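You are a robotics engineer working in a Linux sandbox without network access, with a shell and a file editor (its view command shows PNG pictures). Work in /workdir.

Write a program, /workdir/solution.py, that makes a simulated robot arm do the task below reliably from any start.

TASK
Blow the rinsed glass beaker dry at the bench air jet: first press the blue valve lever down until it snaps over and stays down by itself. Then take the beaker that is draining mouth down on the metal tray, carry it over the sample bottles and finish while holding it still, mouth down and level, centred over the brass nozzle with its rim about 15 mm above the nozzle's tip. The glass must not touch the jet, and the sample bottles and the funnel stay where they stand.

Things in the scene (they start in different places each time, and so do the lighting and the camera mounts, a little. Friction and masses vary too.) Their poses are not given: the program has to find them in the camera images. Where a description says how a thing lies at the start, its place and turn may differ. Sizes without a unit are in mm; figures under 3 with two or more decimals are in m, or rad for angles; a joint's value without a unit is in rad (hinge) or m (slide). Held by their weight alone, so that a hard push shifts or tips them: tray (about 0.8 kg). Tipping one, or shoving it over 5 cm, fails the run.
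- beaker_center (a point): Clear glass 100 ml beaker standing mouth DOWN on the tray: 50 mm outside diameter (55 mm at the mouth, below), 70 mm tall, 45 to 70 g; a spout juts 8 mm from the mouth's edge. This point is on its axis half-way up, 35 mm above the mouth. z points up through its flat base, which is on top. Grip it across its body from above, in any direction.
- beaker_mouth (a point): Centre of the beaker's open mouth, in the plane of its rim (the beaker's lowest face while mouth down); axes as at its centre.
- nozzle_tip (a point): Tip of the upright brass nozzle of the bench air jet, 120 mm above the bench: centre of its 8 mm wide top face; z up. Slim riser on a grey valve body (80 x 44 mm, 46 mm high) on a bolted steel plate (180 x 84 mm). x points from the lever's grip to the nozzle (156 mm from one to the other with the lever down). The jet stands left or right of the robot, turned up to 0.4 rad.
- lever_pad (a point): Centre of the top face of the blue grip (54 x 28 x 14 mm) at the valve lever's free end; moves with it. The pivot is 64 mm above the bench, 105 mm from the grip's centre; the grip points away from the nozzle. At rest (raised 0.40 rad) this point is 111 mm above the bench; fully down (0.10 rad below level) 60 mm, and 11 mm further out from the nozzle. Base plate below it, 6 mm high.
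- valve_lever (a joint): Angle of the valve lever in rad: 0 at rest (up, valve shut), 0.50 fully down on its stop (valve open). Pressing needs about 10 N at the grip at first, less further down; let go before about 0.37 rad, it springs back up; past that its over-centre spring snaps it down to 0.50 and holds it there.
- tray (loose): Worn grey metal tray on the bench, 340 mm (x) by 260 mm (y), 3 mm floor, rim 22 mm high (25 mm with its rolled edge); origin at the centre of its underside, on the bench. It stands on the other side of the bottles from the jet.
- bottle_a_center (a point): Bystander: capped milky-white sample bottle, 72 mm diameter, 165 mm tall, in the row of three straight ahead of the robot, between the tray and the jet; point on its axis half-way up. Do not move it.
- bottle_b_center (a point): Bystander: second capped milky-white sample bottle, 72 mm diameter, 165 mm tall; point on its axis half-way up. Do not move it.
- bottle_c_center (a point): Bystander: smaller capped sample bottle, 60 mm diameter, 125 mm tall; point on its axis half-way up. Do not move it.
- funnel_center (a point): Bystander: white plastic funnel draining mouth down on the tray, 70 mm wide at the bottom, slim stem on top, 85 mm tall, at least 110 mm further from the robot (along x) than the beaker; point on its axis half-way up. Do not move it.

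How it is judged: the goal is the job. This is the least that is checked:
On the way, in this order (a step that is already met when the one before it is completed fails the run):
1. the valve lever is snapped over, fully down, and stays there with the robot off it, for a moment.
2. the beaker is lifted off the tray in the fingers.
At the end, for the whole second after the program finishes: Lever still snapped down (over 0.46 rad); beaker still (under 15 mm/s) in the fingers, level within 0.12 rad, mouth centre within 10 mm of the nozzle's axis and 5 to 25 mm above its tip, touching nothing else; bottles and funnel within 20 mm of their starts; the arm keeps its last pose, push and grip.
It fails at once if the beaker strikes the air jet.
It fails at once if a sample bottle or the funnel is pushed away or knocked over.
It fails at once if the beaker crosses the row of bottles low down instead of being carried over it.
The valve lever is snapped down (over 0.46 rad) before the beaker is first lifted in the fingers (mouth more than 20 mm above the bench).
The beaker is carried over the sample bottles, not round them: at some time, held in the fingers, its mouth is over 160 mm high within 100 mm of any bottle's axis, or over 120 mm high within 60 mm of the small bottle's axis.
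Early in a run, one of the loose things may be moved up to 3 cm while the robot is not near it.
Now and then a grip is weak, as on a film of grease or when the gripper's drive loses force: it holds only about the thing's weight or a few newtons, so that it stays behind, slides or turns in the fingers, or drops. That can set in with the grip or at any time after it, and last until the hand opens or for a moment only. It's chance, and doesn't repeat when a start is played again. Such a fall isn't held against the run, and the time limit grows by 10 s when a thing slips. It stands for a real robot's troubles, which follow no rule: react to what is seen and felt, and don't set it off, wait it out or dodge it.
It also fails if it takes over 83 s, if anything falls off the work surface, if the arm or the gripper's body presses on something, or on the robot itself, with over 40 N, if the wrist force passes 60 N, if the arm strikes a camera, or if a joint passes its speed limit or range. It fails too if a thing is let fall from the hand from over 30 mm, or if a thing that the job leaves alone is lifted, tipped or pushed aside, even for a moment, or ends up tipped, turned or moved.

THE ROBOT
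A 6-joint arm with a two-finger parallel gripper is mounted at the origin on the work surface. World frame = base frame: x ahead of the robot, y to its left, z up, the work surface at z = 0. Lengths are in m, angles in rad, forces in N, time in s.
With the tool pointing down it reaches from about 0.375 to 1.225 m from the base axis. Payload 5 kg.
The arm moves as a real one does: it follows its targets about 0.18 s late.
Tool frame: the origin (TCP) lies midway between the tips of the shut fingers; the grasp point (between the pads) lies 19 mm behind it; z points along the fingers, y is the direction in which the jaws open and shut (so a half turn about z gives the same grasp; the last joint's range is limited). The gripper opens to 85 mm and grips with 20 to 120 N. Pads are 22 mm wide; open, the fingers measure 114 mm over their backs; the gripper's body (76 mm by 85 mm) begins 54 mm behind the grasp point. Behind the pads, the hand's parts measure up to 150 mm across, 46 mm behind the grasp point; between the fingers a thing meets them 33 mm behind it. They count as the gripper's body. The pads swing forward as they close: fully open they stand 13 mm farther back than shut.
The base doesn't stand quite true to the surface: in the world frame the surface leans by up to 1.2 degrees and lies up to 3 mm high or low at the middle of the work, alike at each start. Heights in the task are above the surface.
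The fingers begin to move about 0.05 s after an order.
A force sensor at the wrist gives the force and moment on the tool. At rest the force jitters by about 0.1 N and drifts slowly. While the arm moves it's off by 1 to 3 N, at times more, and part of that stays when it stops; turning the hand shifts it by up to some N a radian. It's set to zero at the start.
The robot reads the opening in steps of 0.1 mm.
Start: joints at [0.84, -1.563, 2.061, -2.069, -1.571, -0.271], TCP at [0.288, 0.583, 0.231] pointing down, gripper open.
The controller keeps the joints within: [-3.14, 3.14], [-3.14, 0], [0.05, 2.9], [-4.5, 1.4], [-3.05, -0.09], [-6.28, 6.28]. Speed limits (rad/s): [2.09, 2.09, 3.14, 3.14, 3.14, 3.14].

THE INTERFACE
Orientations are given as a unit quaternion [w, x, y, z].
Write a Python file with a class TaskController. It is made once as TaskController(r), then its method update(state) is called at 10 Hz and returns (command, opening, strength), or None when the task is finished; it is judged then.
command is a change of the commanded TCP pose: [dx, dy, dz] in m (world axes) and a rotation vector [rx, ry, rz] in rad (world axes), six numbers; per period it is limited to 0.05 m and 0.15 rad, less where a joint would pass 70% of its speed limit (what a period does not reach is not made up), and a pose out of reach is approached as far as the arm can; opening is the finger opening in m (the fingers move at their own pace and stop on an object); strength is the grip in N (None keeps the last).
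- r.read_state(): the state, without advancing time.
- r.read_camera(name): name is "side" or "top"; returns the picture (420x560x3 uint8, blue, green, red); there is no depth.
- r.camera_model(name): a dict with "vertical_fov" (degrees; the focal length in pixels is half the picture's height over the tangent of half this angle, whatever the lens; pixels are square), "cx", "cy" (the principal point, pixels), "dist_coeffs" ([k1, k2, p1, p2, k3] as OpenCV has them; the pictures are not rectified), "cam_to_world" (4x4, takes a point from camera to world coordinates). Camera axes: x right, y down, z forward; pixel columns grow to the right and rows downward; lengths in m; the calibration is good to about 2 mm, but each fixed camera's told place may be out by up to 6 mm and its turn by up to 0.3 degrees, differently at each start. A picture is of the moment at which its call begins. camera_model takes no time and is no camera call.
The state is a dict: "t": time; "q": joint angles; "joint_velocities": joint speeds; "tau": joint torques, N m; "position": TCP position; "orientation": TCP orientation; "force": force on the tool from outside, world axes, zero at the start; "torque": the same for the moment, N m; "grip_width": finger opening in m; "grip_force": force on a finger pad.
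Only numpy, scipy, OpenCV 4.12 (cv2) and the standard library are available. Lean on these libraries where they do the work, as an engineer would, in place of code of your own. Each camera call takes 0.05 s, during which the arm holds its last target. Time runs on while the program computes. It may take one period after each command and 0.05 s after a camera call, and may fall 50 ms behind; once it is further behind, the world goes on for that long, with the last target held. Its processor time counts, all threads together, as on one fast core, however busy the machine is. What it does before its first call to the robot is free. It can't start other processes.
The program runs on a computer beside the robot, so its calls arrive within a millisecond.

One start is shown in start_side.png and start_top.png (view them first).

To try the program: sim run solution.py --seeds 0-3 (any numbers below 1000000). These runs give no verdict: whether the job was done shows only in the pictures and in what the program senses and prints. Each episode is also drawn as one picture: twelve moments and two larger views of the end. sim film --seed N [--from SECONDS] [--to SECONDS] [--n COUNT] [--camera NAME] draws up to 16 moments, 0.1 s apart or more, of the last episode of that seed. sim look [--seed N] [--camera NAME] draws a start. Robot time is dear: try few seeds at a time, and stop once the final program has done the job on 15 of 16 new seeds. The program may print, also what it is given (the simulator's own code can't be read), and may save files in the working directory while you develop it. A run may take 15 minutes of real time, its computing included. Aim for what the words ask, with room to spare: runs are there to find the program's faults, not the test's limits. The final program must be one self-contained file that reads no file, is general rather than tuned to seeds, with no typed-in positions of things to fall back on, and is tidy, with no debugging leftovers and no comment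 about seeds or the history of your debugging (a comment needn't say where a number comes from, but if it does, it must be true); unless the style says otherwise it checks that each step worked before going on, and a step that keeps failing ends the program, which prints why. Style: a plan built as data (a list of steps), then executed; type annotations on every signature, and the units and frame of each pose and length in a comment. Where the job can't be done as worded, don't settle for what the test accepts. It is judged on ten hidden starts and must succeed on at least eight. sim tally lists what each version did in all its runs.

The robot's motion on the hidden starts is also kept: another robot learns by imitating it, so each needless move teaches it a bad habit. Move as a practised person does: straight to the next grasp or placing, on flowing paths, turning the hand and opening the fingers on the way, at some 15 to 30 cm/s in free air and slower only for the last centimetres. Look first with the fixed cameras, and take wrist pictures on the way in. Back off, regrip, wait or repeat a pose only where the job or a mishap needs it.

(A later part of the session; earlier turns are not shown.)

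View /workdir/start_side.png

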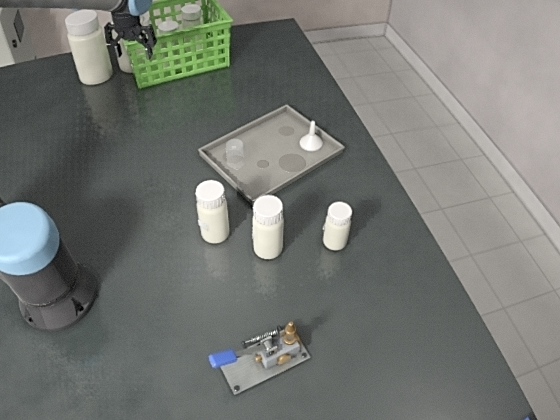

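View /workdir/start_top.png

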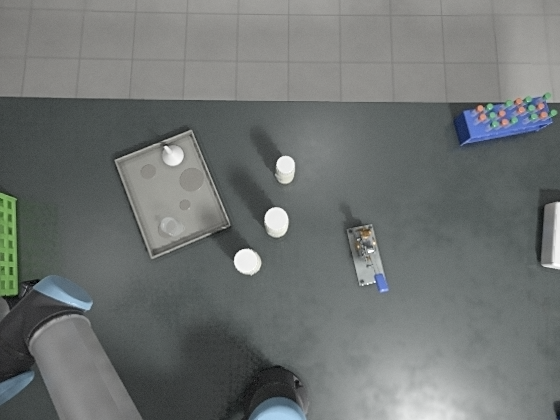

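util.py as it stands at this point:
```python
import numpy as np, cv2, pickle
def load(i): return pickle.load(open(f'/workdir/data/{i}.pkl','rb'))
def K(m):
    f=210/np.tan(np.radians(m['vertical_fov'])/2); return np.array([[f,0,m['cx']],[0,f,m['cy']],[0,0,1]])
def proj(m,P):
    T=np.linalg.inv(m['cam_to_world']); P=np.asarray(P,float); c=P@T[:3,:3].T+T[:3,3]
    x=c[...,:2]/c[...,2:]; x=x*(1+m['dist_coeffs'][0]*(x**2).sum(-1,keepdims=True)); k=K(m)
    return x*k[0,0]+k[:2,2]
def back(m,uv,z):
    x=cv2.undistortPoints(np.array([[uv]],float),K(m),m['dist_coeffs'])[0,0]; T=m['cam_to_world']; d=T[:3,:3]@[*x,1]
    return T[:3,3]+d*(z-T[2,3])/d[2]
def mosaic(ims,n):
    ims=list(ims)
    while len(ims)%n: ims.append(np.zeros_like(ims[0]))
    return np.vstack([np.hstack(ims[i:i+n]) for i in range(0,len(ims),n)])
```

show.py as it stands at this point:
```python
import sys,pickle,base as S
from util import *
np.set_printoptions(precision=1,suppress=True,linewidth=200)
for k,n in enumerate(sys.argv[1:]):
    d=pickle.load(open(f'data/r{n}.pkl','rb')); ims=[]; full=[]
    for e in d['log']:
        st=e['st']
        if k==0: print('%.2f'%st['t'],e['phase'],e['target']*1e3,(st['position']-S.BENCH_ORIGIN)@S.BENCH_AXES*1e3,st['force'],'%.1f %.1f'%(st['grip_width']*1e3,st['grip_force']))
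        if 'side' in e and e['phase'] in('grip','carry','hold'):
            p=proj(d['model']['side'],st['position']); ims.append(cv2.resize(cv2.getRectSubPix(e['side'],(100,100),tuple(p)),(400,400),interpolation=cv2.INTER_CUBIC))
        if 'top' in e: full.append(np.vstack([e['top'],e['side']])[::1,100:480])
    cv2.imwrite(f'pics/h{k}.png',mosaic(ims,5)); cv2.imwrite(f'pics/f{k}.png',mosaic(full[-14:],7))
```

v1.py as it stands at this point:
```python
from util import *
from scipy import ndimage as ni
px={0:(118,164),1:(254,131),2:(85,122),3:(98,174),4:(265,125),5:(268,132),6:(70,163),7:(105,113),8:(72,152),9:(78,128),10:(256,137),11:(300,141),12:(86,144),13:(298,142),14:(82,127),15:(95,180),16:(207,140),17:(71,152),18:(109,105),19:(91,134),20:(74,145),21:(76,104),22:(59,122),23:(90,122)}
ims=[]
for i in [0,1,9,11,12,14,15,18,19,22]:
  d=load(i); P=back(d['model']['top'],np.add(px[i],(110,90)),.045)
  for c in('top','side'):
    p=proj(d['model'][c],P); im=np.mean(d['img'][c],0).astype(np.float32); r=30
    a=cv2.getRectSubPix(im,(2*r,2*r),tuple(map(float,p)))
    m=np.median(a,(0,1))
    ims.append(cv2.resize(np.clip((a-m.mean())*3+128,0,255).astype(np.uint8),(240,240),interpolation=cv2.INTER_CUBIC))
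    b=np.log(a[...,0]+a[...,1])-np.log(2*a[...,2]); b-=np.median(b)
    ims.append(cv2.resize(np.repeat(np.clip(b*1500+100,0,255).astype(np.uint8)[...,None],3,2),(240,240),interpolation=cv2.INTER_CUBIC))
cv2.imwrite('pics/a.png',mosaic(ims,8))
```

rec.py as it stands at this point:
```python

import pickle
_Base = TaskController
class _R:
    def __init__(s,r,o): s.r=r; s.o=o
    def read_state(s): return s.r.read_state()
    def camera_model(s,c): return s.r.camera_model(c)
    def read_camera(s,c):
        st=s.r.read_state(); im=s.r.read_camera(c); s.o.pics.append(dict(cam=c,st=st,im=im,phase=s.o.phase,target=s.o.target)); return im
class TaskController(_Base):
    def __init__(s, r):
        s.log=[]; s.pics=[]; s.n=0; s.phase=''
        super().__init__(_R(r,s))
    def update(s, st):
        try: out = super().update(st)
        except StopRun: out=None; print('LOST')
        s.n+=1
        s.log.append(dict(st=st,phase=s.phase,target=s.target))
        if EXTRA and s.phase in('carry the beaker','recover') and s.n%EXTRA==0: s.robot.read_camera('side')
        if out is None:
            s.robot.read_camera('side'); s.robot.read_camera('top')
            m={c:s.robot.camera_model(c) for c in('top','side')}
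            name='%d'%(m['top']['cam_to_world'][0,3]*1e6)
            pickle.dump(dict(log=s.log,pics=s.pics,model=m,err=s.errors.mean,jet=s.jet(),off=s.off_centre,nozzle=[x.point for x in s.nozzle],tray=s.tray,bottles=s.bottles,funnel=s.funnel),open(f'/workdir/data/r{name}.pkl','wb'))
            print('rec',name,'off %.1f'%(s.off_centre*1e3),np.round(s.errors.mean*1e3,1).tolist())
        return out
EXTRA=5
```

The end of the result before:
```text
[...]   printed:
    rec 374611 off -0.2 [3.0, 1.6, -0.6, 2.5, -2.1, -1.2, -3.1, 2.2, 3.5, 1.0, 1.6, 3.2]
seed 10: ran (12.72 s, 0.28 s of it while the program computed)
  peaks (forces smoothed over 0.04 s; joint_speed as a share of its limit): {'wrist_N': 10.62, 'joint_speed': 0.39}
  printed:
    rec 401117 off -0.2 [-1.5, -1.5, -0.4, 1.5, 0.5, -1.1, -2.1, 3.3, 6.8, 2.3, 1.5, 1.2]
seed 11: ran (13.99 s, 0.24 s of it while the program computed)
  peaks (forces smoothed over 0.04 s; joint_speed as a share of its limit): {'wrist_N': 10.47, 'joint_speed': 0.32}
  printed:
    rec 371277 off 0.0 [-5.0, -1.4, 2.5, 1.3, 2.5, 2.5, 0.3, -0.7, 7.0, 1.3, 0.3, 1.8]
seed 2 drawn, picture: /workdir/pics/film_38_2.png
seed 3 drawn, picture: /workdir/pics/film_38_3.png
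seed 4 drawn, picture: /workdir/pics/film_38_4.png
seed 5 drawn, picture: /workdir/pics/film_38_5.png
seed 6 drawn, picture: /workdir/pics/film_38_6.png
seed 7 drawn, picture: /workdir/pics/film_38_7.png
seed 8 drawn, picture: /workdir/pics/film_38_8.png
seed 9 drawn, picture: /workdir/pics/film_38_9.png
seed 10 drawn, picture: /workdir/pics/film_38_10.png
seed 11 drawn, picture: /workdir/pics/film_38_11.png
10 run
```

```bash
cd /workdir; cat > tr.py <<'E'
import sys,pickle,base as S
from util import *
np.set_printoptions(precision=1,suppress=True,linewidth=200)
d=pickle.load(open(f'data/r{sys.argv[1]}.pkl','rb'))
for e in d['log']:
    st=e['st']
    if float(sys.argv[2])<st['t']<float(sys.argv[3]): print('%.2f'%st['t'],e['phase'][:5],e['target']*1e3,(st['position']-S.BENCH_ORIGIN)@S.BENCH_AXES*1e3,st['force'],'%.1f %.1f'%(st['grip_width']*1e3,st['grip_force']))
E
python3 tr.py 365287 6.8 10.5; python3 tr.py 374034 7.4 9.6
cat > ends.py <<'E'
import sys,pickle,base as S
from util import *
ims=[]
for n in sys.argv[1:]:
    d=pickle.load(open(f'data/r{n}.pkl','rb')); e=[p for p in d['pics'] if p['cam']=='side'][-1]
    v=S.View('side',e['im'],d['model']['side']); tcp=(e['st']['position']-S.BENCH_ORIGIN)@S.BENCH_AXES
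    E=S.MountErrors(); E.mean=d['err']; m=tcp-.03*S.UP+d['off']*S.heading(e['target'][3]); m=m+E.displacement(v,m); c=v.project(m+.015*S.UP)
    im=cv2.getRectSubPix(e['im'],(80,80),tuple(c)).astype(float); im=np.clip((im-np.median(im))*2+110,0,255).astype(np.uint8)
    im=cv2.resize(im,None,fx=5,fy=5,interpolation=cv2.INTER_CUBIC); N=np.r_[d['jet'][:2],.12]
    for q in (v.project(np.vstack([S.BEAKER[:24:2]+m,S.BEAKER[48::2]+m,N+E.displacement(v,N)]))-c+39.5)*5+2: cv2.circle(im,tuple(np.round(q).astype(int)),1,(0,0,255),-1)
    cv2.putText(im,n,(5,20),0,.6,(0,255,255),1); ims.append(im)
cv2.imwrite('pics/a.png',mosaic(ims,4))
E
python3 ends.py 375680 388721 365287 374034 401229 360795 396090 374611 401117 371277
```

View /workdir/pics/a.png

```text
6.81 reach [ 586.7 -295.3   49.3 1071.5] [ 586.8 -295.    78.5] [-0.9  1.1 -1.8] 84.9 0.0
6.91 reach [ 586.7 -295.3   42.5 1071.5] [ 586.7 -295.3   65.4] [ 0.8  1.  -0.3] 84.9 0.0
7.01 reach [ 586.7 -295.3   35.9 1071.5] [ 586.7 -295.3   55.9] [0.8 0.4 0.1] 84.9 0.0
7.11 reach [ 586.7 -295.3   33.  1071.5] [ 586.8 -295.4   48.2] [-0.   0.2 -0.5] 84.9 0.0
7.21 reach [ 586.7 -295.3   33.  1071.5] [ 586.7 -295.4   41.4] [ 0.2 -0.2 -0.2] 84.9 0.0
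7.31 grip  [ 586.7 -295.3   33.  1071.5] [ 586.7 -295.3   36.6] [1.1 0.3 0.1] 84.9 0.0
7.41 grip  [ 586.7 -295.3   33.  1071.5] [ 586.7 -295.3   34.3] [ 0.3  0.4 -0.4] 79.4 0.0
7.61 grip  [ 586.7 -295.3   33.  1071.5] [ 586.8 -295.3   33.2] [ 1.7 -0.3  0.6] 51.2 1.6
7.71 carry [ 586.7 -295.3   35.9 1071.5] [ 587.  -295.6   33.5] [-0.7  1.1  7.8] 49.6 50.9
7.81 carry [ 586.7 -295.3   44.3 1071.5] [ 587.  -295.5   33.6] [ 0.7 -0.2  0.6] 49.6 51.4
7.91 recov [ 586.9 -295.4   41.7 1071.5] [ 586.7 -295.2   35. ] [ 0.2  1.  -1.2] 50.5 15.2
8.01 recov [ 586.9 -295.4   35.7 1071.5] [ 586.8 -295.3   39.3] [0.3 0.8 0.1] 50.3 23.3
8.16 recov [ 586.9 -295.4   33.  1071.5] [ 587.  -295.5   41. ] [ 0.5  0.1 -0.3] 50.3 23.3
8.26 recov [ 586.9 -295.4   33.  1071.5] [ 586.9 -295.5   38.5] [ 0.6  0.8 -0.2] 50.3 23.3
8.36 recov [ 586.9 -295.4   33.  1071.5] [ 586.9 -295.4   35.5] [-0.   0.9 -0.7] 50.3 23.3
8.46 recov [ 586.9 -295.4   33.  1071.5] [ 586.8 -295.4   33.9] [-0.2  0.5  0. ] 56.2 0.0
8.56 grip  [ 586.9 -295.4   33.  1071.5] [ 586.9 -295.4   33.4] [ 0.2  0.3 -0.2] 70.3 0.0
8.66 grip  [ 586.9 -295.4   33.  1071.5] [ 586.9 -295.4   33.2] [ 0.4  0.1 -0.1] 74.4 0.0
8.86 carry [ 586.9 -295.4   35.9 1071.5] [ 587.2 -295.7   33.4] [0.4 0.2 4.7] 49.6 51.2
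8.96 carry [ 586.9 -295.4   44.3 1071.5] [ 587.1 -295.6   33.5] [ 0.7 -0.  -0.4] 49.6 51.7
9.06 carry [ 586.9 -295.3   58.5 1071.5] [ 586.8 -295.3   35. ] [ 0.   0.2 -0.8] 49.6 51.7
9.16 carry [ 586.9 -294.3   78.3 1071.6] [ 586.8 -295.3   40.4] [ 0.   0.4 -0.9] 49.6 51.7
9.31 carry [ 587.1 -290.7  103.4 1071.7] [ 586.9 -295.3   54.1] [ 0.2  0.4 -1.1] 49.6 51.7
9.41 carry [ 587.6 -283.2  129.5 1072.4] [ 586.9 -294.6   67.7] [ 0.3  0.8 -1.5] 49.6 51.7
9.51 carry [ 588.2 -271.8  153.8 1074. ] [ 587.3 -292.3   87.6] [ 0.4 -0.8 -0.9] 49.6 51.7
9.61 carry [ 589.1 -256.4  174.9 1077.5] [ 587.8 -287.3  111.1] [ 0.9 -1.2 -1. ] 49.6 51.7
9.71 carry [ 590.2 -237.3  192.5 1083.4] [ 588.5 -278.7  135.3] [ 0.2 -0.6  1.6] 49.6 51.7
9.86 carry [ 591.5 -214.4  206.6 1092.8] [ 589.5 -262.2  164.9] [-0.8 -1.3  0.5] 49.6 51.7
9.96 carry [ 593.  -189.3  217.  1105.4] [ 590.2 -247.9  180.5] [-0.5 -2.3 -0.2] 49.6 51.7
10.06 carry [ 594.5 -163.1  223.9 1120.8] [ 591.4 -229.   195.3] [-0.6 -1.1 -0.5] 49.6 51.7
10.16 carry [ 596.  -136.2  227.9 1138.4] [ 592.9 -206.5  207.8] [-0.4 -0.3 -0.3] 49.6 51.7
10.26 carry [ 597.6 -109.2  229.8 1157.4] [ 594.3 -181.7  217.1] [0.7 0.5 0. ] 49.6 51.7
10.41 carry [ 599.2  -82.   230.  1177.3] [ 596.1 -147.7  225.2] [-0.7  0.1 -1.4] 49.6 51.7
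7.42 reach [ 541.8 -318.    33.   695.9] [ 541.8 -318.1   41.6] [ 0.6 -0.3  0.1] 84.9 0.0
7.52 grip  [ 541.8 -318.    33.   695.9] [ 541.7 -318.    36.7] [ 1.1  0.3 -0.4] 84.9 0.0
7.62 grip  [ 541.8 -318.    33.   695.9] [ 541.7 -318.    34.3] [ 0.8 -0.7 -0.5] 79.4 0.0
7.82 grip  [ 541.8 -318.    33.   695.9] [ 541.8 -318.1   33.2] [ 0.8 -0.1 -0.3] 51.2 0.0
7.92 carry [ 541.8 -318.    36.1  695.9] [ 542.1 -318.3   33.4] [0.6 0.5 6.1] 48.4 51.8
8.02 carry [ 541.8 -318.    45.   696. ] [ 541.9 -318.2   33.5] [ 1.1  0.  -0.8] 48.4 51.5
8.12 recov [ 541.4 -317.6   42.3  696. ] [ 541.7 -317.9   35.1] [ 1.1 -0.5 -1.3] 48.5 22.5
8.27 recov [ 541.4 -317.6   35.9  696. ] [ 541.8 -318.1   41.5] [ 1.2  0.2 -0.3] 48.4 30.3
8.37 recov [ 541.4 -317.6   33.   696. ] [ 541.7 -317.9   42. ] [ 1.4 -0.1  0. ] 48.4 30.3
8.47 recov [ 541.4 -317.6   33.   696. ] [ 541.6 -317.8   39. ] [ 1.5  0.3 -0.4] 48.4 30.3
8.57 recov [ 541.4 -317.6   33.   696. ] [ 541.4 -317.6   35.7] [ 1.7  0.3 -0.9] 48.4 30.3
8.67 recov [ 541.4 -317.6   33.   696. ] [ 541.4 -317.6   34. ] [1.5 0.1 0. ] 54.2 0.0
8.82 grip  [ 541.4 -317.6   33.   696. ] [ 541.4 -317.6   33.2] [ 0.9 -0.1  0.4] 75.3 0.0
8.92 grip  [ 541.4 -317.6   33.   696. ] [ 541.4 -317.6   33.1] [ 1.1 -0.2  0.1] 79.1 0.0
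9.12 grip  [ 541.4 -317.6   33.   696. ] [ 541.4 -317.6   33. ] [ 1.  -0.1  0.4] 50.7 0.0
9.22 carry [ 541.4 -317.6   36.1  696. ] [ 541.6 -317.8   33.1] [ 1.3 -0.4  2.7] 48.1 51.5
9.32 carry [ 541.4 -317.6   45.   696. ] [ 541.5 -317.6   33.3] [ 0.9 -0.1 -0.3] 48.1 51.5
9.47 carry [ 541.4 -317.5   59.9  696. ] [ 541.4 -317.5   35.7] [ 1.   0.2 -1.4] 48.1 51.5
9.57 carry [ 541.7 -316.3   80.8  696. ] [ 541.3 -317.4   41. ] [ 1.  -0.2 -1.2] 48.1 51.5
```

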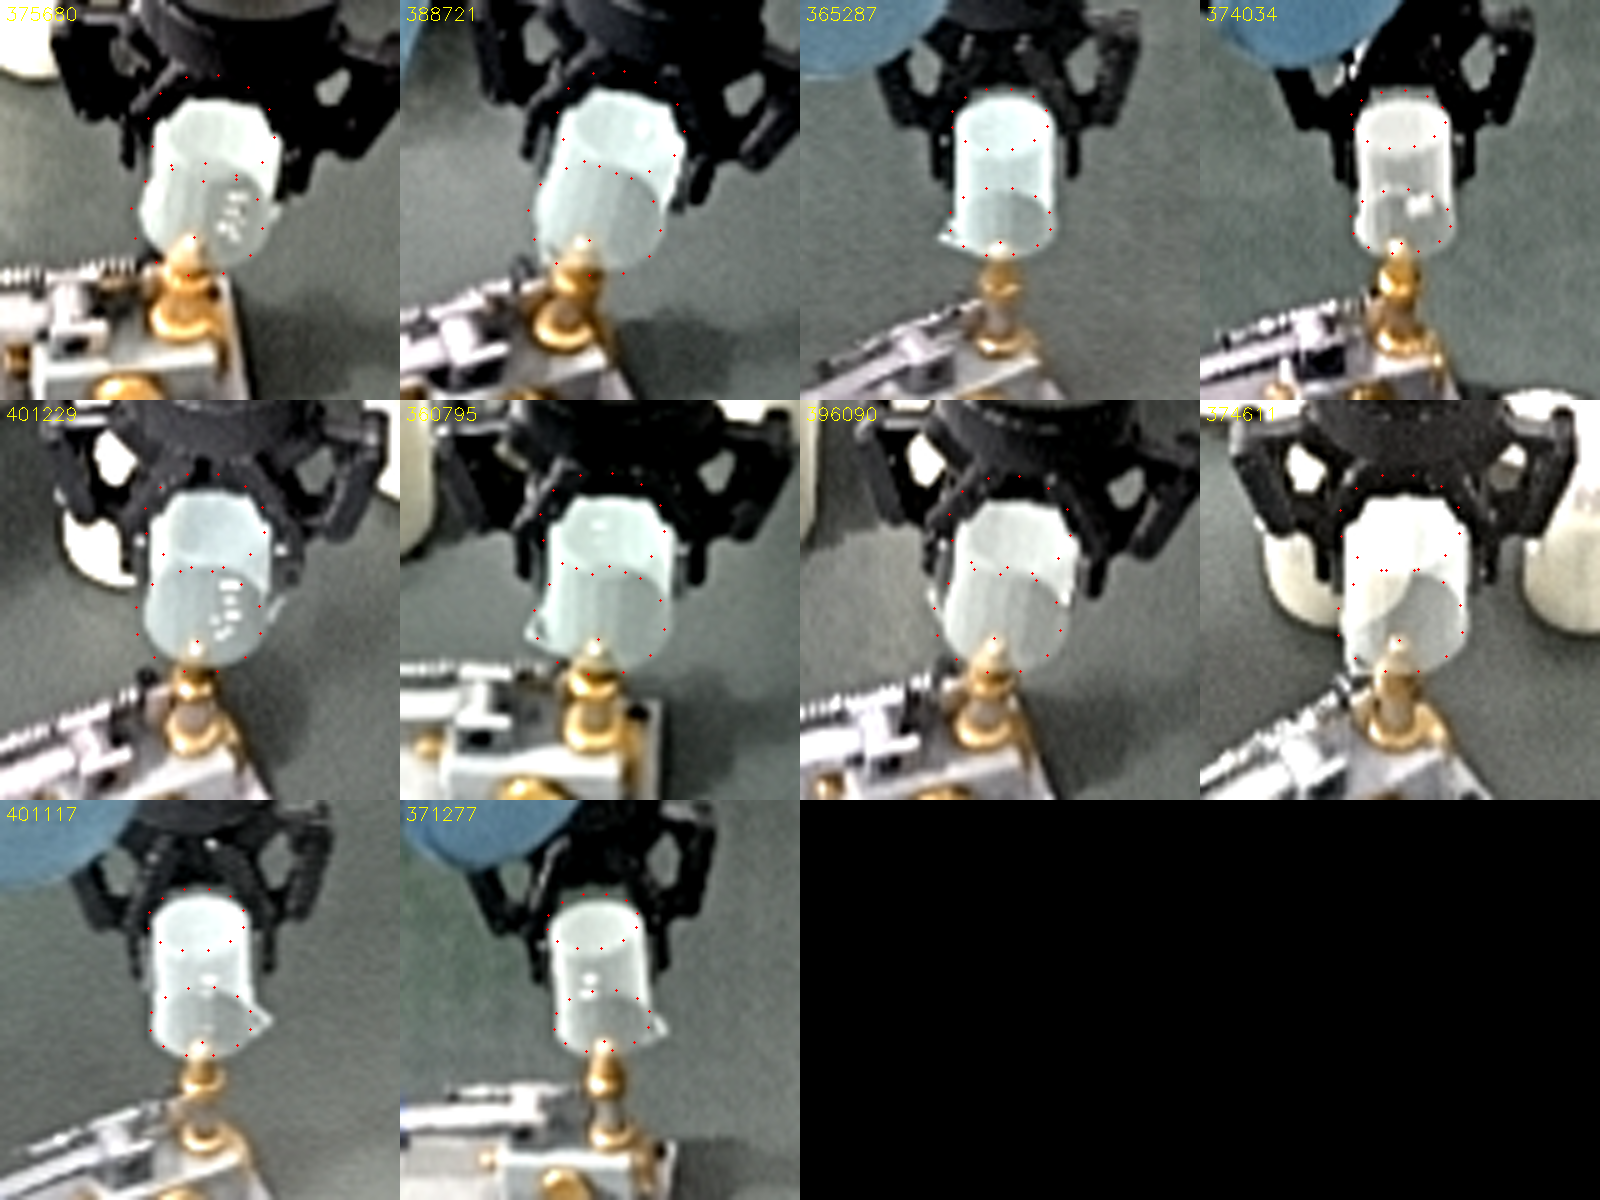

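```bash
cd /workdir; cat > cap2.py <<'E'
import sys,pickle,base as S,glob
from util import *
np.set_printoptions(precision=2,suppress=True,linewidth=200)
rows=[];runs=[f for f in glob.glob('data/r*.pkl') if 'pics' in pickle.load(open(f,'rb'))]; N=len(runs)*12+3
for k,f in enumerate(runs):
    d=pickle.load(open(f,'rb')); V={}
    for e in d['pics']:
        v=S.View(e['cam'],e['im'],d['model'][e['cam']]); V[e['cam']]=v
        if e['st']['t']<1 : continue
        q=e['st']['q'][0]; cap=S.wrist_cap(q)+(e['st']['position']-S.BENCH_ORIGIN)@S.BENCH_AXES; sh=S.fit_wrist_cap(v,cap)
        if sh is None: continue
        J=S.Sighting(v,cap.mean(0)).effect(); A=np.zeros((2,N)); A[:,k*12:k*12+12]=J; o=6*(e['cam']=='side')
        A[:,-3:]=J[:,o:o+3]@np.c_[S.heading(q),S.heading(q+np.pi/2),S.UP]; fast=np.abs(e['st']['joint_velocities']).max()>.1
        rows.append((A,sh[:2],.001 if o==0 else .002,e['cam']+('fast' if fast else '')))
    A=np.zeros((2,N)); A[:,k*12:k*12+12]=S.Sighting(V['top'],d['nozzle'][0]).effect()-S.Sighting(V['side'],d['nozzle'][1]).effect(); rows.append((A,(d['nozzle'][0]-d['nozzle'][1])[:2],.0015,'jet'))
P=np.diag(1/np.r_[np.tile([.003]*3+[.0025]*3,2*len(runs)),.1,.1,.1])
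for name,use in(('nofast',lambda r:'fast' not in r[3]),('all',lambda r:True)):
  R=[r for r in rows if use(r)]
  x=np.linalg.lstsq(np.vstack([r[0]/r[2] for r in R]+[P]),np.r_[np.concatenate([r[1]/r[2] for r in R]),np.zeros(N)],rcond=None)[0]
  print(name,'offset',x[-3:]*1e3,'mean err',x[:-3].reshape(-1,12).mean(0)*1e3,'sd',x[:-3].reshape(-1,12).std(0)*1e3)
  for t in('top','side','sidefast','jet'):
    e=np.array([r[1]-r[0]@x for r in rows if r[3]==t]); print(t,len(e),e.mean(0)*1e3,e.std(0)*1e3)
E
python3 cap2.py
cat > held.py <<'E'
import sys,pickle,base as S,glob
from util import *
np.set_printoptions(precision=2,suppress=True,linewidth=220)
for f in sorted(glob.glob('data/r*.pkl')):
    d=pickle.load(open(f,'rb'))
    if 'pics' not in d: continue
    E=S.MountErrors(); E.mean=d['err']
    for e in [p for p in d['pics'] if p['cam']=='side'][-3:]:
        v=S.View('side',e['im'],d['model']['side']); tcp=(e['st']['position']-S.BENCH_ORIGIN)@S.BENCH_AXES
        m=tcp-.03*S.UP+d['off']*S.heading(e['target'][3]); m=m+E.displacement(v,m)
        sl=np.arange(-8,33,2)*.001; side=S.heading(e['target'][3]+np.pi/2); la=np.arange(-4,5)*.001
        sh=(-sl[:,None,None]*S.UP+la[:,None]*side).reshape(-1,3)
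        def arc(shape,near):
            p,n=v.outline(shape+m); up=v.project(m+S.UP*.01)-v.project(m); up/=np.linalg.norm(up); k=(n@up<-.2) if near else (n@up>.2)
            return np.tanh(v.edge_steps(v.light,p[k]+sh[:,None],n[k],1.)/.06).mean(1).reshape(len(sl),-1)
        rim=S.BEAKER[:24]; a,b,c=arc(rim,1),-arc(rim,0),arc(S.BEAKER_BASE,1)
        t=(a+b)/2; i,j=np.unravel_index(t.argmax(),t.shape)
        print(f[6:12],'%.3f'%tcp[2],'slide %d lat %d'%(sl[i]*1e3,la[j]*1e3),'%.2f %.2f %.2f'%(a[i,j],b[i,j],c[i,j]),(t.max(1)*10).round().astype(int))
E
python3 held.py
```

```text
nofast offset [-3.06 -0.57  6.7 ] mean err [ 0.03 -0.6  -0.78 -0.06  0.12 -0.89 -0.15 -0.29  0.76  0.52  0.14  1.04] sd [2.48 1.21 1.86 0.68 1.11 1.67 1.47 2.13 1.83 1.27 1.08 1.1 ]
top 29 [-0.01 -0.02] [0.39 0.31]
side 39 [ 0.03 -0.03] [0.78 0.82]
sidefast 42 [-0.31 -0.14] [0.58 1.37]
jet 10 [ 0.1 -0. ] [0.56 0.68]
all offset [-3.2  -0.45  6.58] mean err [ 0.18 -0.71 -0.79 -0.03  0.08 -0.92 -0.3  -0.24  0.78  0.4  -0.09  1.01] sd [2.52 1.28 1.86 0.64 1.12 1.77 1.44 2.43 1.87 1.47 1.21 1.17]
top 29 [-0.05 -0.05] [0.41 0.28]
side 39 [0.14 0.03] [0.73 0.81]
sidefast 42 [-0.16 -0.05] [0.5  1.16]
jet 10 [0.01 0.01] [0.61 0.72]
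360795 0.227 slide 32 lat 2 0.50 0.17 0.27 [2 2 2 1 1 0 0 0 1 2 2 2 2 2 2 2 2 2 2 2 3]
360795 0.196 slide -2 lat -4 0.96 0.38 0.41 [4 6 6 7 7 6 4 2 1 0 0 0 0 0 0 1 1 1 2 2 2]
360795 0.165 slide -2 lat -4 0.98 0.32 0.47 [5 6 6 6 6 4 3 2 1 1 2 3 3 3 3 2 2 1 0 0 0]
365287 0.227 slide 4 lat -3 1.00 0.50 0.50 [0 1 2 5 7 7 7 7 7 4 0 0 0 0 0 0 1 2 3 3 3]
365287 0.196 slide 6 lat 2 0.99 0.40 0.73 [ 1  2  3  5  6  7  7  7  5  3  0 -1  0  1  1  1  1  1  0  0 -1]
365287 0.165 slide 6 lat 2 1.00 0.38 0.66 [ 1  2  4  5  6  7  7  7  6  3  0 -1 -2 -2 -2 -2  0  2  4  4  3]
371277 0.229 slide 8 lat -2 0.94 0.42 0.69 [ 0  0  2  4  5  5  5  6  7  6  4  2  1  1  1  1  0 -1 -1  0  1]
371277 0.206 slide 2 lat -1 0.80 0.45 0.67 [0 1 2 3 5 6 6 6 4 2 2 2 1 1 1 1 0 0 1 1 2]
371277 0.165 slide 6 lat 0 0.83 0.55 0.85 [ 0  1  2  3  5  6  7  7  7  6  5  3  2  0 -1 -2 -1  0  1  1  1]
374034 0.225 slide 4 lat -1 0.99 -0.02 0.84 [-1 -2 -2  1  4  5  5  4  4  3  2  1  1  1  1  0  0  0  0  0  0]
374034 0.188 slide 4 lat -4 0.99 0.09 0.80 [-1 -2 -1  2  5  5  5  5  5  4  2  2  2  2  2  2  1  0 -1 -1 -1]
374034 0.165 slide 6 lat 1 0.98 0.11 0.90 [-1 -1  0  3  5  5  5  5  5  4  3  2  2  1  0  0  1  3  3  2  1]
374611 0.224 slide -2 lat 0 0.42 -0.05 0.39 [ 1  2  2  2  1  1  1  1  0  0  0  0 -1 -1 -1  0  0  0  0  0  0]
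374611 0.187 slide 2 lat 2 0.73 0.58 0.67 [ 3  4  5  6  6  7  6  5  4  4  3  2  1  1  0 -1  0  0  0  0  0]
374611 0.165 slide 4 lat 2 0.86 0.54 0.74 [3 4 6 7 7 7 7 7 6 4 4 3 2 1 0 0 1 1 2 2 2]
375680 0.230 slide 10 lat -4 0.80 0.00 -0.09 [ 1  0  0 -1 -1 -1  0  2  3  4  4  3  3  3  2  2  2  2  2  1  1]
375680 0.214 slide -4 lat -1 0.98 0.57 0.62 [ 7  8  8  7  7  5  2  2  1  1  0  0  0  0  0  0  0  0  0  0 -1]
375680 0.165 slide -6 lat -2 0.97 0.38 0.45 [ 7  7  6  5  4  2  2  2  2  2  3  3  2  2  1  1  0  0 -1 -1  0]
388721 0.225 slide -4 lat -4 0.97 0.46 0.35 [ 6  7  7  7  7  6  4  2  1  1  1  1  1  0  0 -1 -1 -2 -2 -2 -2]
388721 0.188 slide -6 lat -2 0.94 0.33 0.33 [6 6 6 5 5 4 3 2 2 2 2 1 1 1 0 0 0 0 0 0 0]
388721 0.165 slide -6 lat -3 0.93 0.34 0.40 [6 6 6 6 5 3 1 0 0 1 1 2 2 2 2 2 2 1 1 1 1]
396090 0.229 slide 0 lat 0 0.51 0.36 0.49 [2 3 4 4 4 4 2 0 0 0 0 0 0 0 0 0 0 0 0 0 0]
396090 0.206 slide -4 lat -3 0.97 0.30 0.32 [4 6 6 6 6 6 5 3 1 0 0 1 1 1 1 1 1 1 1 1 1]
396090 0.165 slide 0 lat -1 0.98 0.42 0.60 [5 6 7 7 7 7 5 4 3 2 1 1 1 1 1 1 0 0 1 0 1]
401117 0.225 slide 2 lat -2 0.97 0.42 0.42 [ 0  1  2  5  7  7  7  7  7  5  2  0  0  0  0  0  0 -1 -1 -1 -1]
401117 0.188 slide 4 lat -2 0.97 0.60 0.63 [ 0  1  2  6  7  8  8  7  5  3  1  0 -1  1  1  1  1  0  0 -1 -1]
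401117 0.165 slide 6 lat -3 0.99 0.61 0.71 [-1  1  3  6  7  7  8  8  8  5  2  0 -2 -2 -1 -1  0  2  2  3  2]
401229 0.227 slide -2 lat -3 0.40 0.30 0.29 [1 2 3 3 3 2 1 0 0 0 1 0 0 0 0 0 1 1 0 0 0]
401229 0.197 slide -6 lat -4 0.77 0.44 0.06 [ 6  6  6  6  6  4  2  0  0  0 -1  0 -1 -1  0 -1  0  0  1  2  3]
401229 0.165 slide -4 lat -4 1.00 0.53 0.43 [ 7  8  8  7  6  3  1 -1  0 -1 -1 -1  0  0  0  0 -1 -1 -2 -2 -2]
```

```bash
cd /workdir; cat > cap3.py <<'E'
import sys,pickle,base as S,glob
from util import *
from scipy import optimize, sparse
from scipy.ndimage import map_coordinates as mc
np.set_printoptions(precision=2,suppress=True,linewidth=200)
runs=[d for d in (pickle.load(open(f,'rb')) for f in glob.glob('data/r*.pkl')) if 'pics' in d]
fr=[];jets=[]
for k,d in enumerate(runs):
    V={}
    for e in d['pics']:
        v=S.View(e['cam'],e['im'],d['model'][e['cam']]); V[e['cam']]=v
        if e['st']['t']<1 or np.abs(e['st']['joint_velocities']).max()>.15: continue
        q=e['st']['q'][0]; p=(e['st']['position']-S.BENCH_ORIGIN)@S.BENCH_AXES; cap=S.wrist_cap(q)+p; sh=S.fit_wrist_cap(v,cap)
        if sh is None: continue
        pts,n=v.outline(cap+sh); u=v.project(pts)
        for W in (4,3):
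            s=np.arange(-W,W+.01,.5); Q=u[:,None]+n[:,None]*s[:,None]; f=mc(v.blue,[Q[...,1],Q[...,0]],order=1)
            g=np.maximum(-np.diff(f,axis=1),0)**2+1e-9; u=u+n*((g*(s[1:]-.25)).sum(1)/g.sum(1))[:,None]
        fr.append((k,v,p,q,u,n,S.Sighting(v,cap.mean(0)).effect()))
    jets.append((S.Sighting(V['top'],d['nozzle'][0]).effect()-S.Sighting(V['side'],d['nozzle'][1]).effect(),(d['nozzle'][0]-d['nozzle'][1])[:2]))
a=np.linspace(0,2*np.pi,24,endpoint=False); c=np.c_[np.cos(a),np.sin(a)]
def cap(x,q):
    h,r,dr,bev,sk,sl,ts,r2,ox=x; o=[ox,0]
    return S.place(np.vstack([np.c_[c*(r-dr)+o,h-ts*c[:,0]],np.c_[c*r+o,h-bev-ts*c[:,0]],np.c_[c*r2+o,h-sk-sl*c[:,0]]]),(0,0,q))@S.BENCH_AXES
for fix in (1e4,0):
  def f(x):
    E=x[9:].reshape(-1,12); o=[]
    for k,v,p,q,u,n,J in fr:
        w=v.project(cap(x[:9],q)+p+np.r_[J@E[k],0]); o.append(((w@n.T).max(0)-(u*n).sum(1))*.7)
    return np.r_[np.concatenate(o),np.concatenate([(J@e-z)/.001 for (J,z),e in zip(jets,E)]),x[9:]/.0025,(x[2:4]-.005)/.001,x[8]*fix]
  r=optimize.least_squares(f,np.r_[.338,.0455,.004,.006,.023,.022,0,.0455,0,np.zeros(12*len(runs))],loss='soft_l1',x_scale=.001,max_nfev=15); x=r.x
  print(x[:9]*1e3,r.cost,np.median(abs(r.fun))); print(x[9:].reshape(-1,12).mean(0)*1e3,x[9:].reshape(-1,12).std(0)*1e3)
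E
python3 cap3.py
```

```text
[340.65  44.17   2.32   5.7   22.25  20.32   5.57  46.3   -0.05] 129.06064253530806 0.13514280327444864
[-0.65 -0.64 -1.21  0.2   0.75 -0.97 -0.58  1.5   0.18 -0.27  0.55  1.63] [2.79 1.4  1.89 0.81 1.   2.37 1.28 3.02 2.33 1.81 1.43 2.06]
[341.    44.24   2.45   5.81  22.28  20.52   5.41  46.26  -1.3 ] 125.9365301955728 0.13348243647660638
[-0.21 -0.66 -0.34 -0.05  0.34 -1.44 -0.24  0.13  0.02  0.3   0.12  1.25] [2.78 1.39 1.91 0.73 0.98 2.49 1.28 3.   2.46 1.71 1.48 2.11]
```

```bash
cd /workdir; python3 - <<'E'
s=open('base.py').read()
s=s.replace('''    cap = rings((0.042, 0.334), (0.0455, 0.3275), (0.0455, 0.3115))
    cap[-24:, 2] -= 0.49 * cap[-24:, 0]  # its skirt hangs lower on the side away from the base
''','''    cap = rings((0.0420, 0.3407), (0.0442, 0.3350), (0.0463, 0.3184))
    cap[:, 2] -= np.repeat([0.13, 0.13, 0.44], 24) * cap[:, 0]  # top and skirt slope away from the base
''')
open('base.py','w').write(s)
E
cat > drop.py <<'E'

_B2=TaskController
class TaskController(_B2):
    def carry_beaker(s):
        import os
        k=DROPS[int(s.robot.camera_model('top')['cam_to_world'][0,3]*1e6)]; home=np.r_[.286,.58,.23,1.11]
        g=super().carry_beaker()
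        for i in range(k): next(g); yield
        s.opening=.056; print('drop at',s.tcp())
        yield
        yield
        s.opening=OPEN
        yield from s.follow(arch(s.target,home,OPEN_HAND,s.obstacles(),0),0)
        for _ in range(4): yield
        raise StopRun()
DROPS={375680:7,388721:10,365287:9,374034:13,371277:24,401117:6}
E
cat base.py ctl.py rec.py drop.py | sed 's#data/r{name}#data/d{name}#; s/^EXTRA=5/EXTRA=0/' > dev.py; for s in 2-5 10-11; do sim run dev.py --seeds $s | grep -v drawn; done
python3 - <<'E'
import glob,pickle
from util import *
ims=[]
for f in sorted(glob.glob('data/d*.pkl')):
    d=pickle.load(open(f,'rb')); P=d['pics']
    for a,b in((P[-1],P[0]),(P[-2],P[1])):
        ims.append(a['im'][60:,100:480]); ims.append(np.clip(128+4*(a['im'].astype(int)-b['im']),0,255).astype(np.uint8)[60:,100:480])
cv2.imwrite('pics/a.png',mosaic(ims,4))
E
```

View /workdir/pics/a.png

```text
seed 2: ran (15.11 s, 0.26 s of it while the program computed)
  peaks (forces smoothed over 0.04 s; joint_speed as a share of its limit): {'wrist_N': 11.3, 'joint_speed': 0.31}
  printed:
    9.2 s: could not carry the beaker: the grip is weak (12 N)
    drop at [0.58114798 0.2545638  0.11175457]
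    LOST
    rec 375680 off -0.4 [2.5, 0.6, 1.5, 0.4, -1.4, -1.2, 1.8, 2.0, 0.7, 0.8, -1.1, 0.4]
seed 3: ran (14.37 s, 0.23 s of it while the program computed)
  peaks (forces smoothed over 0.04 s; joint_speed as a share of its limit): {'wrist_N': 11.32, 'joint_speed': 0.31}
  printed:
    drop at [0.42258408 0.20047057 0.18013286]
    LOST
    rec 388721 off 1.1 [-0.7, -1.7, 1.0, -0.9, 0.1, 0.1, 0.4, 1.1, -1.8, -2.2, -0.2, 0.2]
seed 4: ran (14.3 s, 0.25 s of it while the program computed)
  peaks (forces smoothed over 0.04 s; joint_speed as a share of its limit): {'wrist_N': 10.57, 'joint_speed': 0.39}
  printed:
    drop at [ 0.58850249 -0.26334936  0.15814549]
    LOST
    rec 365287 off 0.2 [-3.1, -0.1, -3.9, 0.4, 2.0, -2.4, -2.2, -1.3, -0.6, 0.1, 1.4, 1.8]
seed 5: ran (14.49 s, 0.24 s of it while the program computed)
  peaks (forces smoothed over 0.04 s; joint_speed as a share of its limit): {'wrist_N': 11.11, 'joint_speed': 0.29}
  printed:
    drop at [ 0.56688906 -0.20415564  0.21692563]
    LOST
    rec 374034 off 0.2 [-1.7, 0.4, -2.6, 1.0, 1.0, -1.4, -1.6, -0.5, 1.5, 1.0, 0.8, 1.4]
4 run
seed 10: ran (14.08 s, 0.23 s of it while the program computed)
  peaks (forces smoothed over 0.04 s; joint_speed as a share of its limit): {'wrist_N': 10.62, 'joint_speed': 0.39}
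  printed:
    drop at [ 0.52222803 -0.28240846  0.08972792]
    LOST
    rec 401117 off -0.9 [-0.9, -0.8, -2.0, 0.2, 0.6, -2.0, -1.8, 2.9, 2.5, 1.9, 0.9, 1.1]
seed 11: ran (14.9 s, 0.25 s of it while the program computed)
  peaks (forces smoothed over 0.04 s; joint_speed as a share of its limit): {'wrist_N': 10.47, 'joint_speed': 0.32}
  printed:
    drop at [0.51577793 0.02527672 0.22995141]
    LOST
    rec 371277 off -1.0 [-4.4, -0.7, -1.2, 0.2, 2.7, 1.9, 0.5, -0.8, 2.9, 0.6, -0.4, 2.2]
2 run
```

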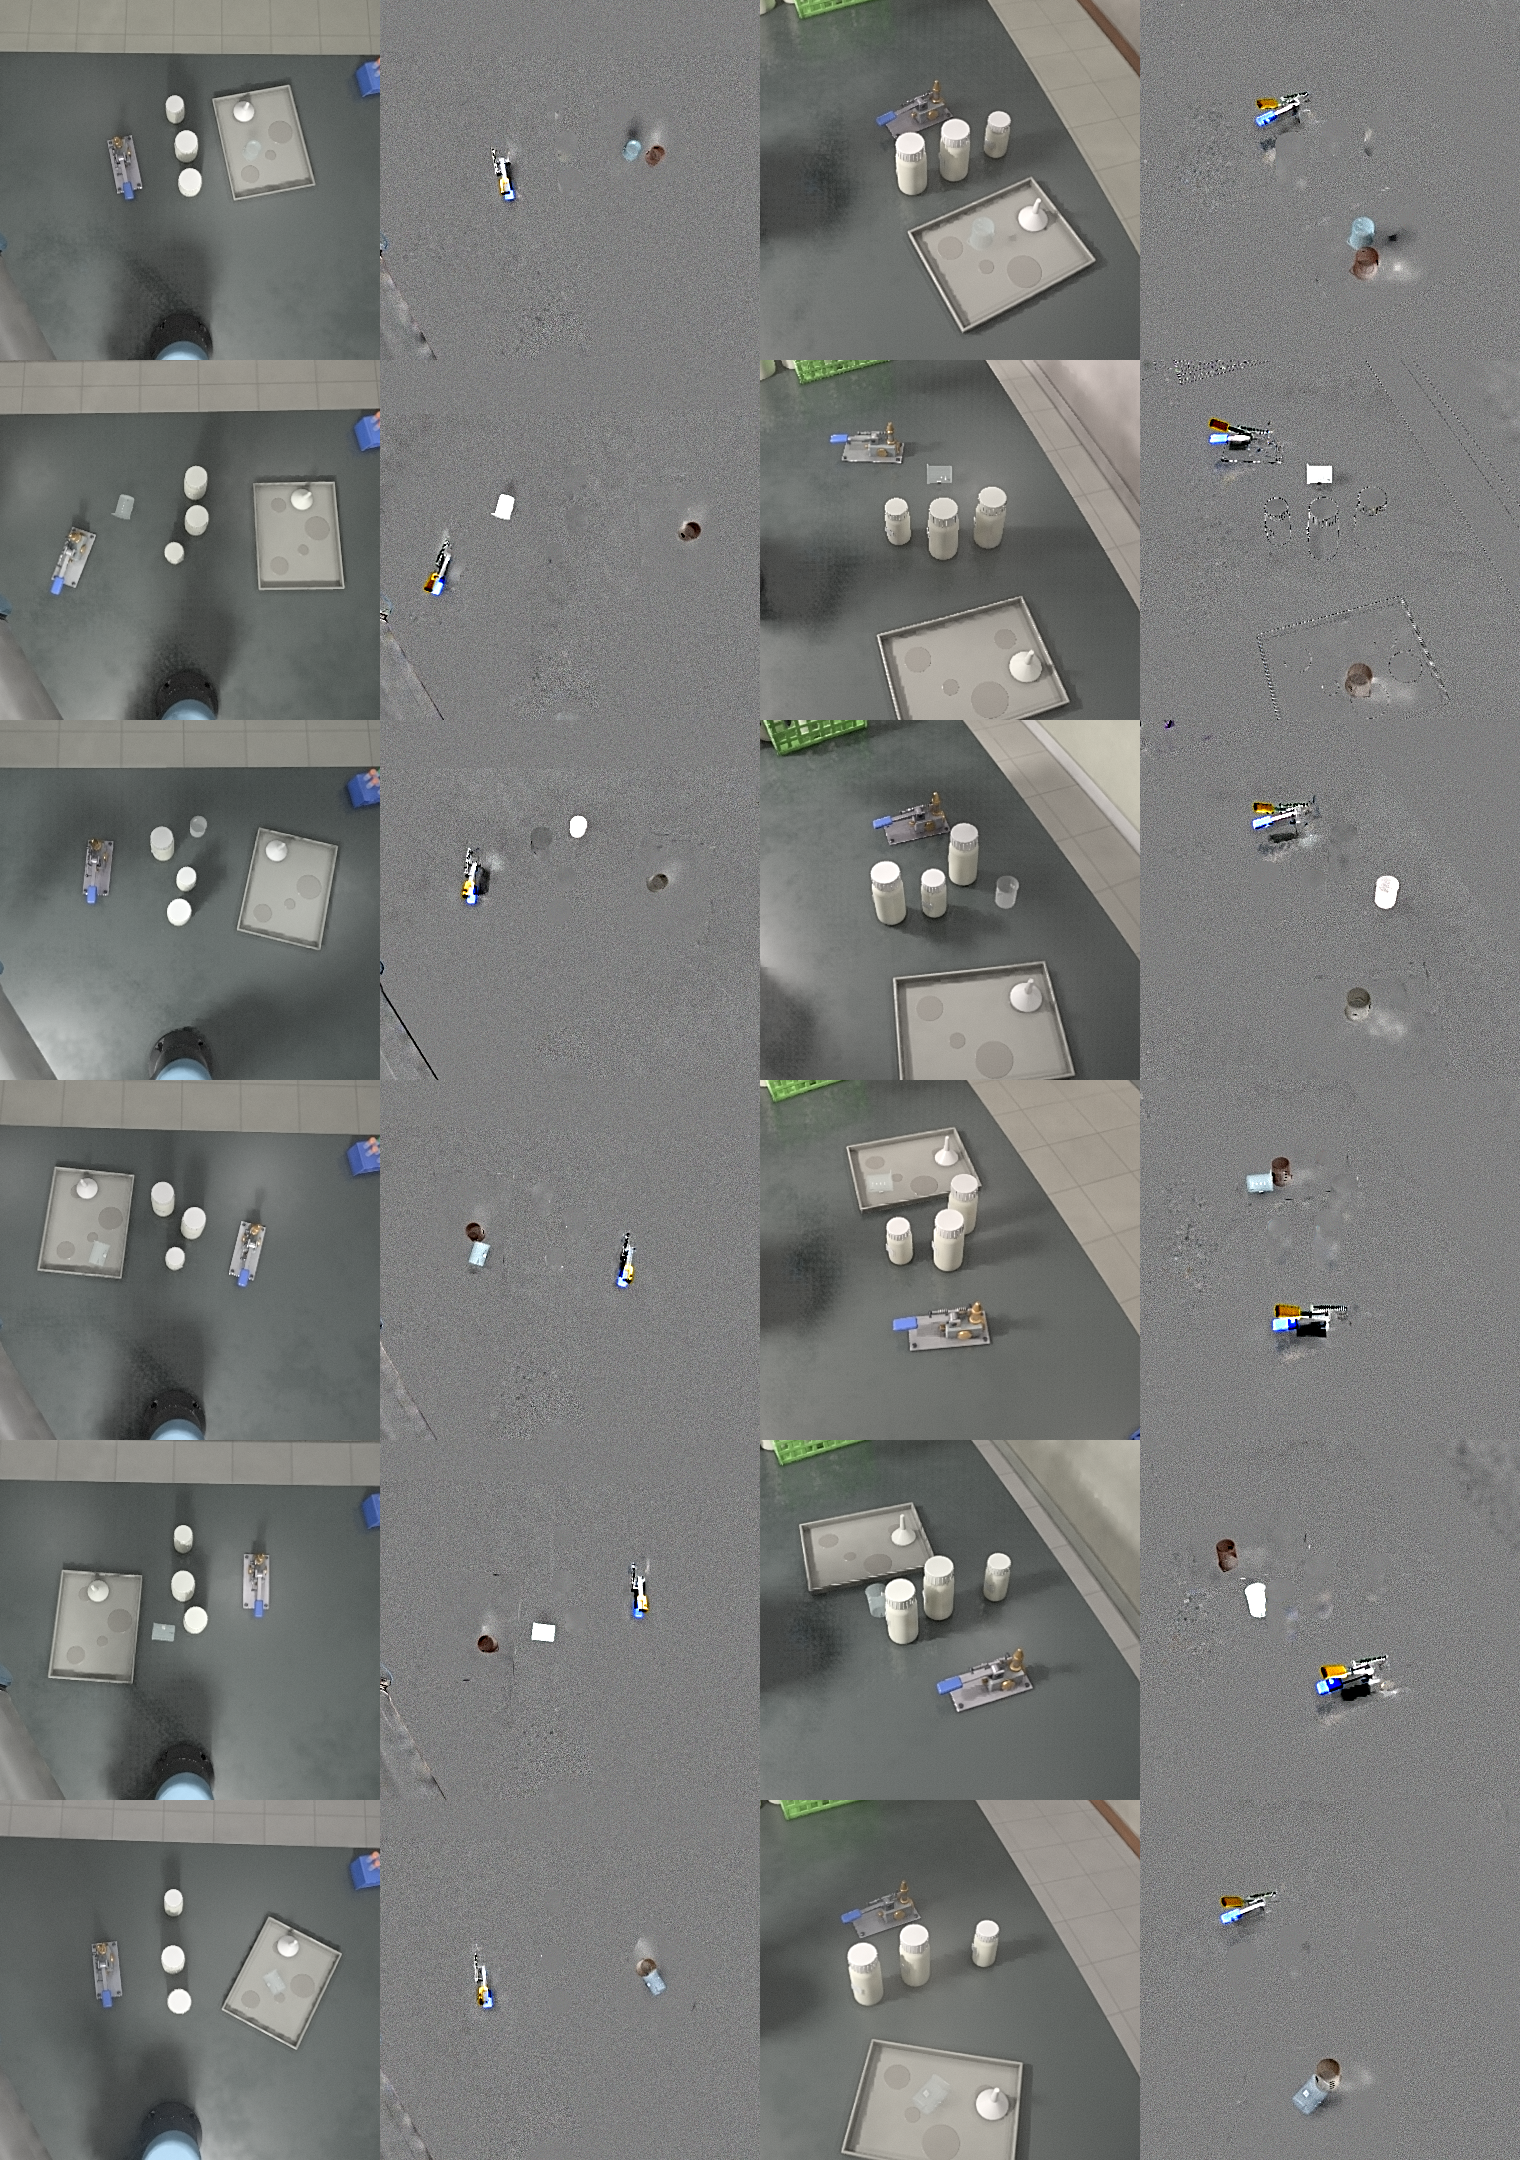

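```bash
cd /workdir; sed -i "s#data/r{sys.argv\[1\]}#data/{sys.argv[1]}#" tr.py; python3 tr.py d375680 8.6 10.6
```

```text
8.61 grip  [ 580.4  263.2   33.  1320.7] [580.4 263.1  36.6] [ 0.3 -0.3 -0.9] 84.9 0.0
8.71 grip  [ 580.4  263.2   33.  1320.7] [580.4 263.1  34.3] [ 0.3 -0.1 -0.6] 79.4 0.0
8.91 grip  [ 580.4  263.2   33.  1320.7] [580.4 263.2  33.2] [1.1 0.1 0.2] 51.2 1.1
9.01 carry [ 580.4  263.2   36.  1320.7] [580.8 263.2  33.4] [-0.6  0.3  7.8] 49.2 50.9
9.11 carry [ 580.4  263.2   44.5 1320.6] [580.8 263.3  33.7] [ 0.6 -0.   0.6] 48.2 36.0
9.21 recov [ 580.2  263.2   41.8 1320.6] [580.3 263.2  35.1] [ 0.4 -0.1 -1.8] 48.6 11.7
9.31 recov [ 580.2  263.2   35.7 1320.6] [580.4 263.2  39.3] [0.4 0.1 0.1] 48.4 27.3
9.41 recov [ 580.2  263.2   33.  1320.6] [580.5 263.3  40.9] [-0.1  0.4  0.4] 48.4 27.3
9.51 recov [ 580.2  263.2   33.  1320.6] [580.4 263.2  38.5] [-0.2 -0.6 -0.5] 48.4 27.3
9.61 recov [ 580.2  263.2   33.  1320.6] [580.2 263.2  35.5] [ 0.1 -0.  -0.6] 48.4 27.3
9.71 recov [ 580.2  263.2   33.  1320.6] [580.2 263.2  33.9] [ 0.4 -0.2  0.2] 54.2 0.0
9.81 grip  [ 580.2  263.2   33.  1320.6] [580.2 263.2  33.4] [ 0.1  0.3 -0.1] 68.5 0.0
9.91 grip  [ 580.2  263.2   33.  1320.6] [580.3 263.2  33.2] [ 0.1 -0.  -0. ] 72.4 0.0
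10.11 carry [ 580.2  263.2   36.  1320.6] [580.6 263.3  33.3] [0.4 0.2 2.8] 48.1 51.4
10.21 carry [ 580.2  263.2   44.5 1320.6] [580.4 263.2  33.4] [ 0.  -0.1 -1. ] 48.1 51.4
10.31 carry [ 580.2  263.1   58.8 1320.6] [580.1 263.2  35.1] [ 0.5 -0.2 -1.5] 48.1 51.4
10.41 carry [ 580.2  262.1   78.8 1320.6] [580.  263.2  40.5] [-0.1 -0.1 -1.2] 48.1 51.4
10.51 carry [ 580.3  258.3  104.2 1320.4] [580.1 263.   50.9] [ 0.3  0.4 -1.2] 48.1 51.4
```

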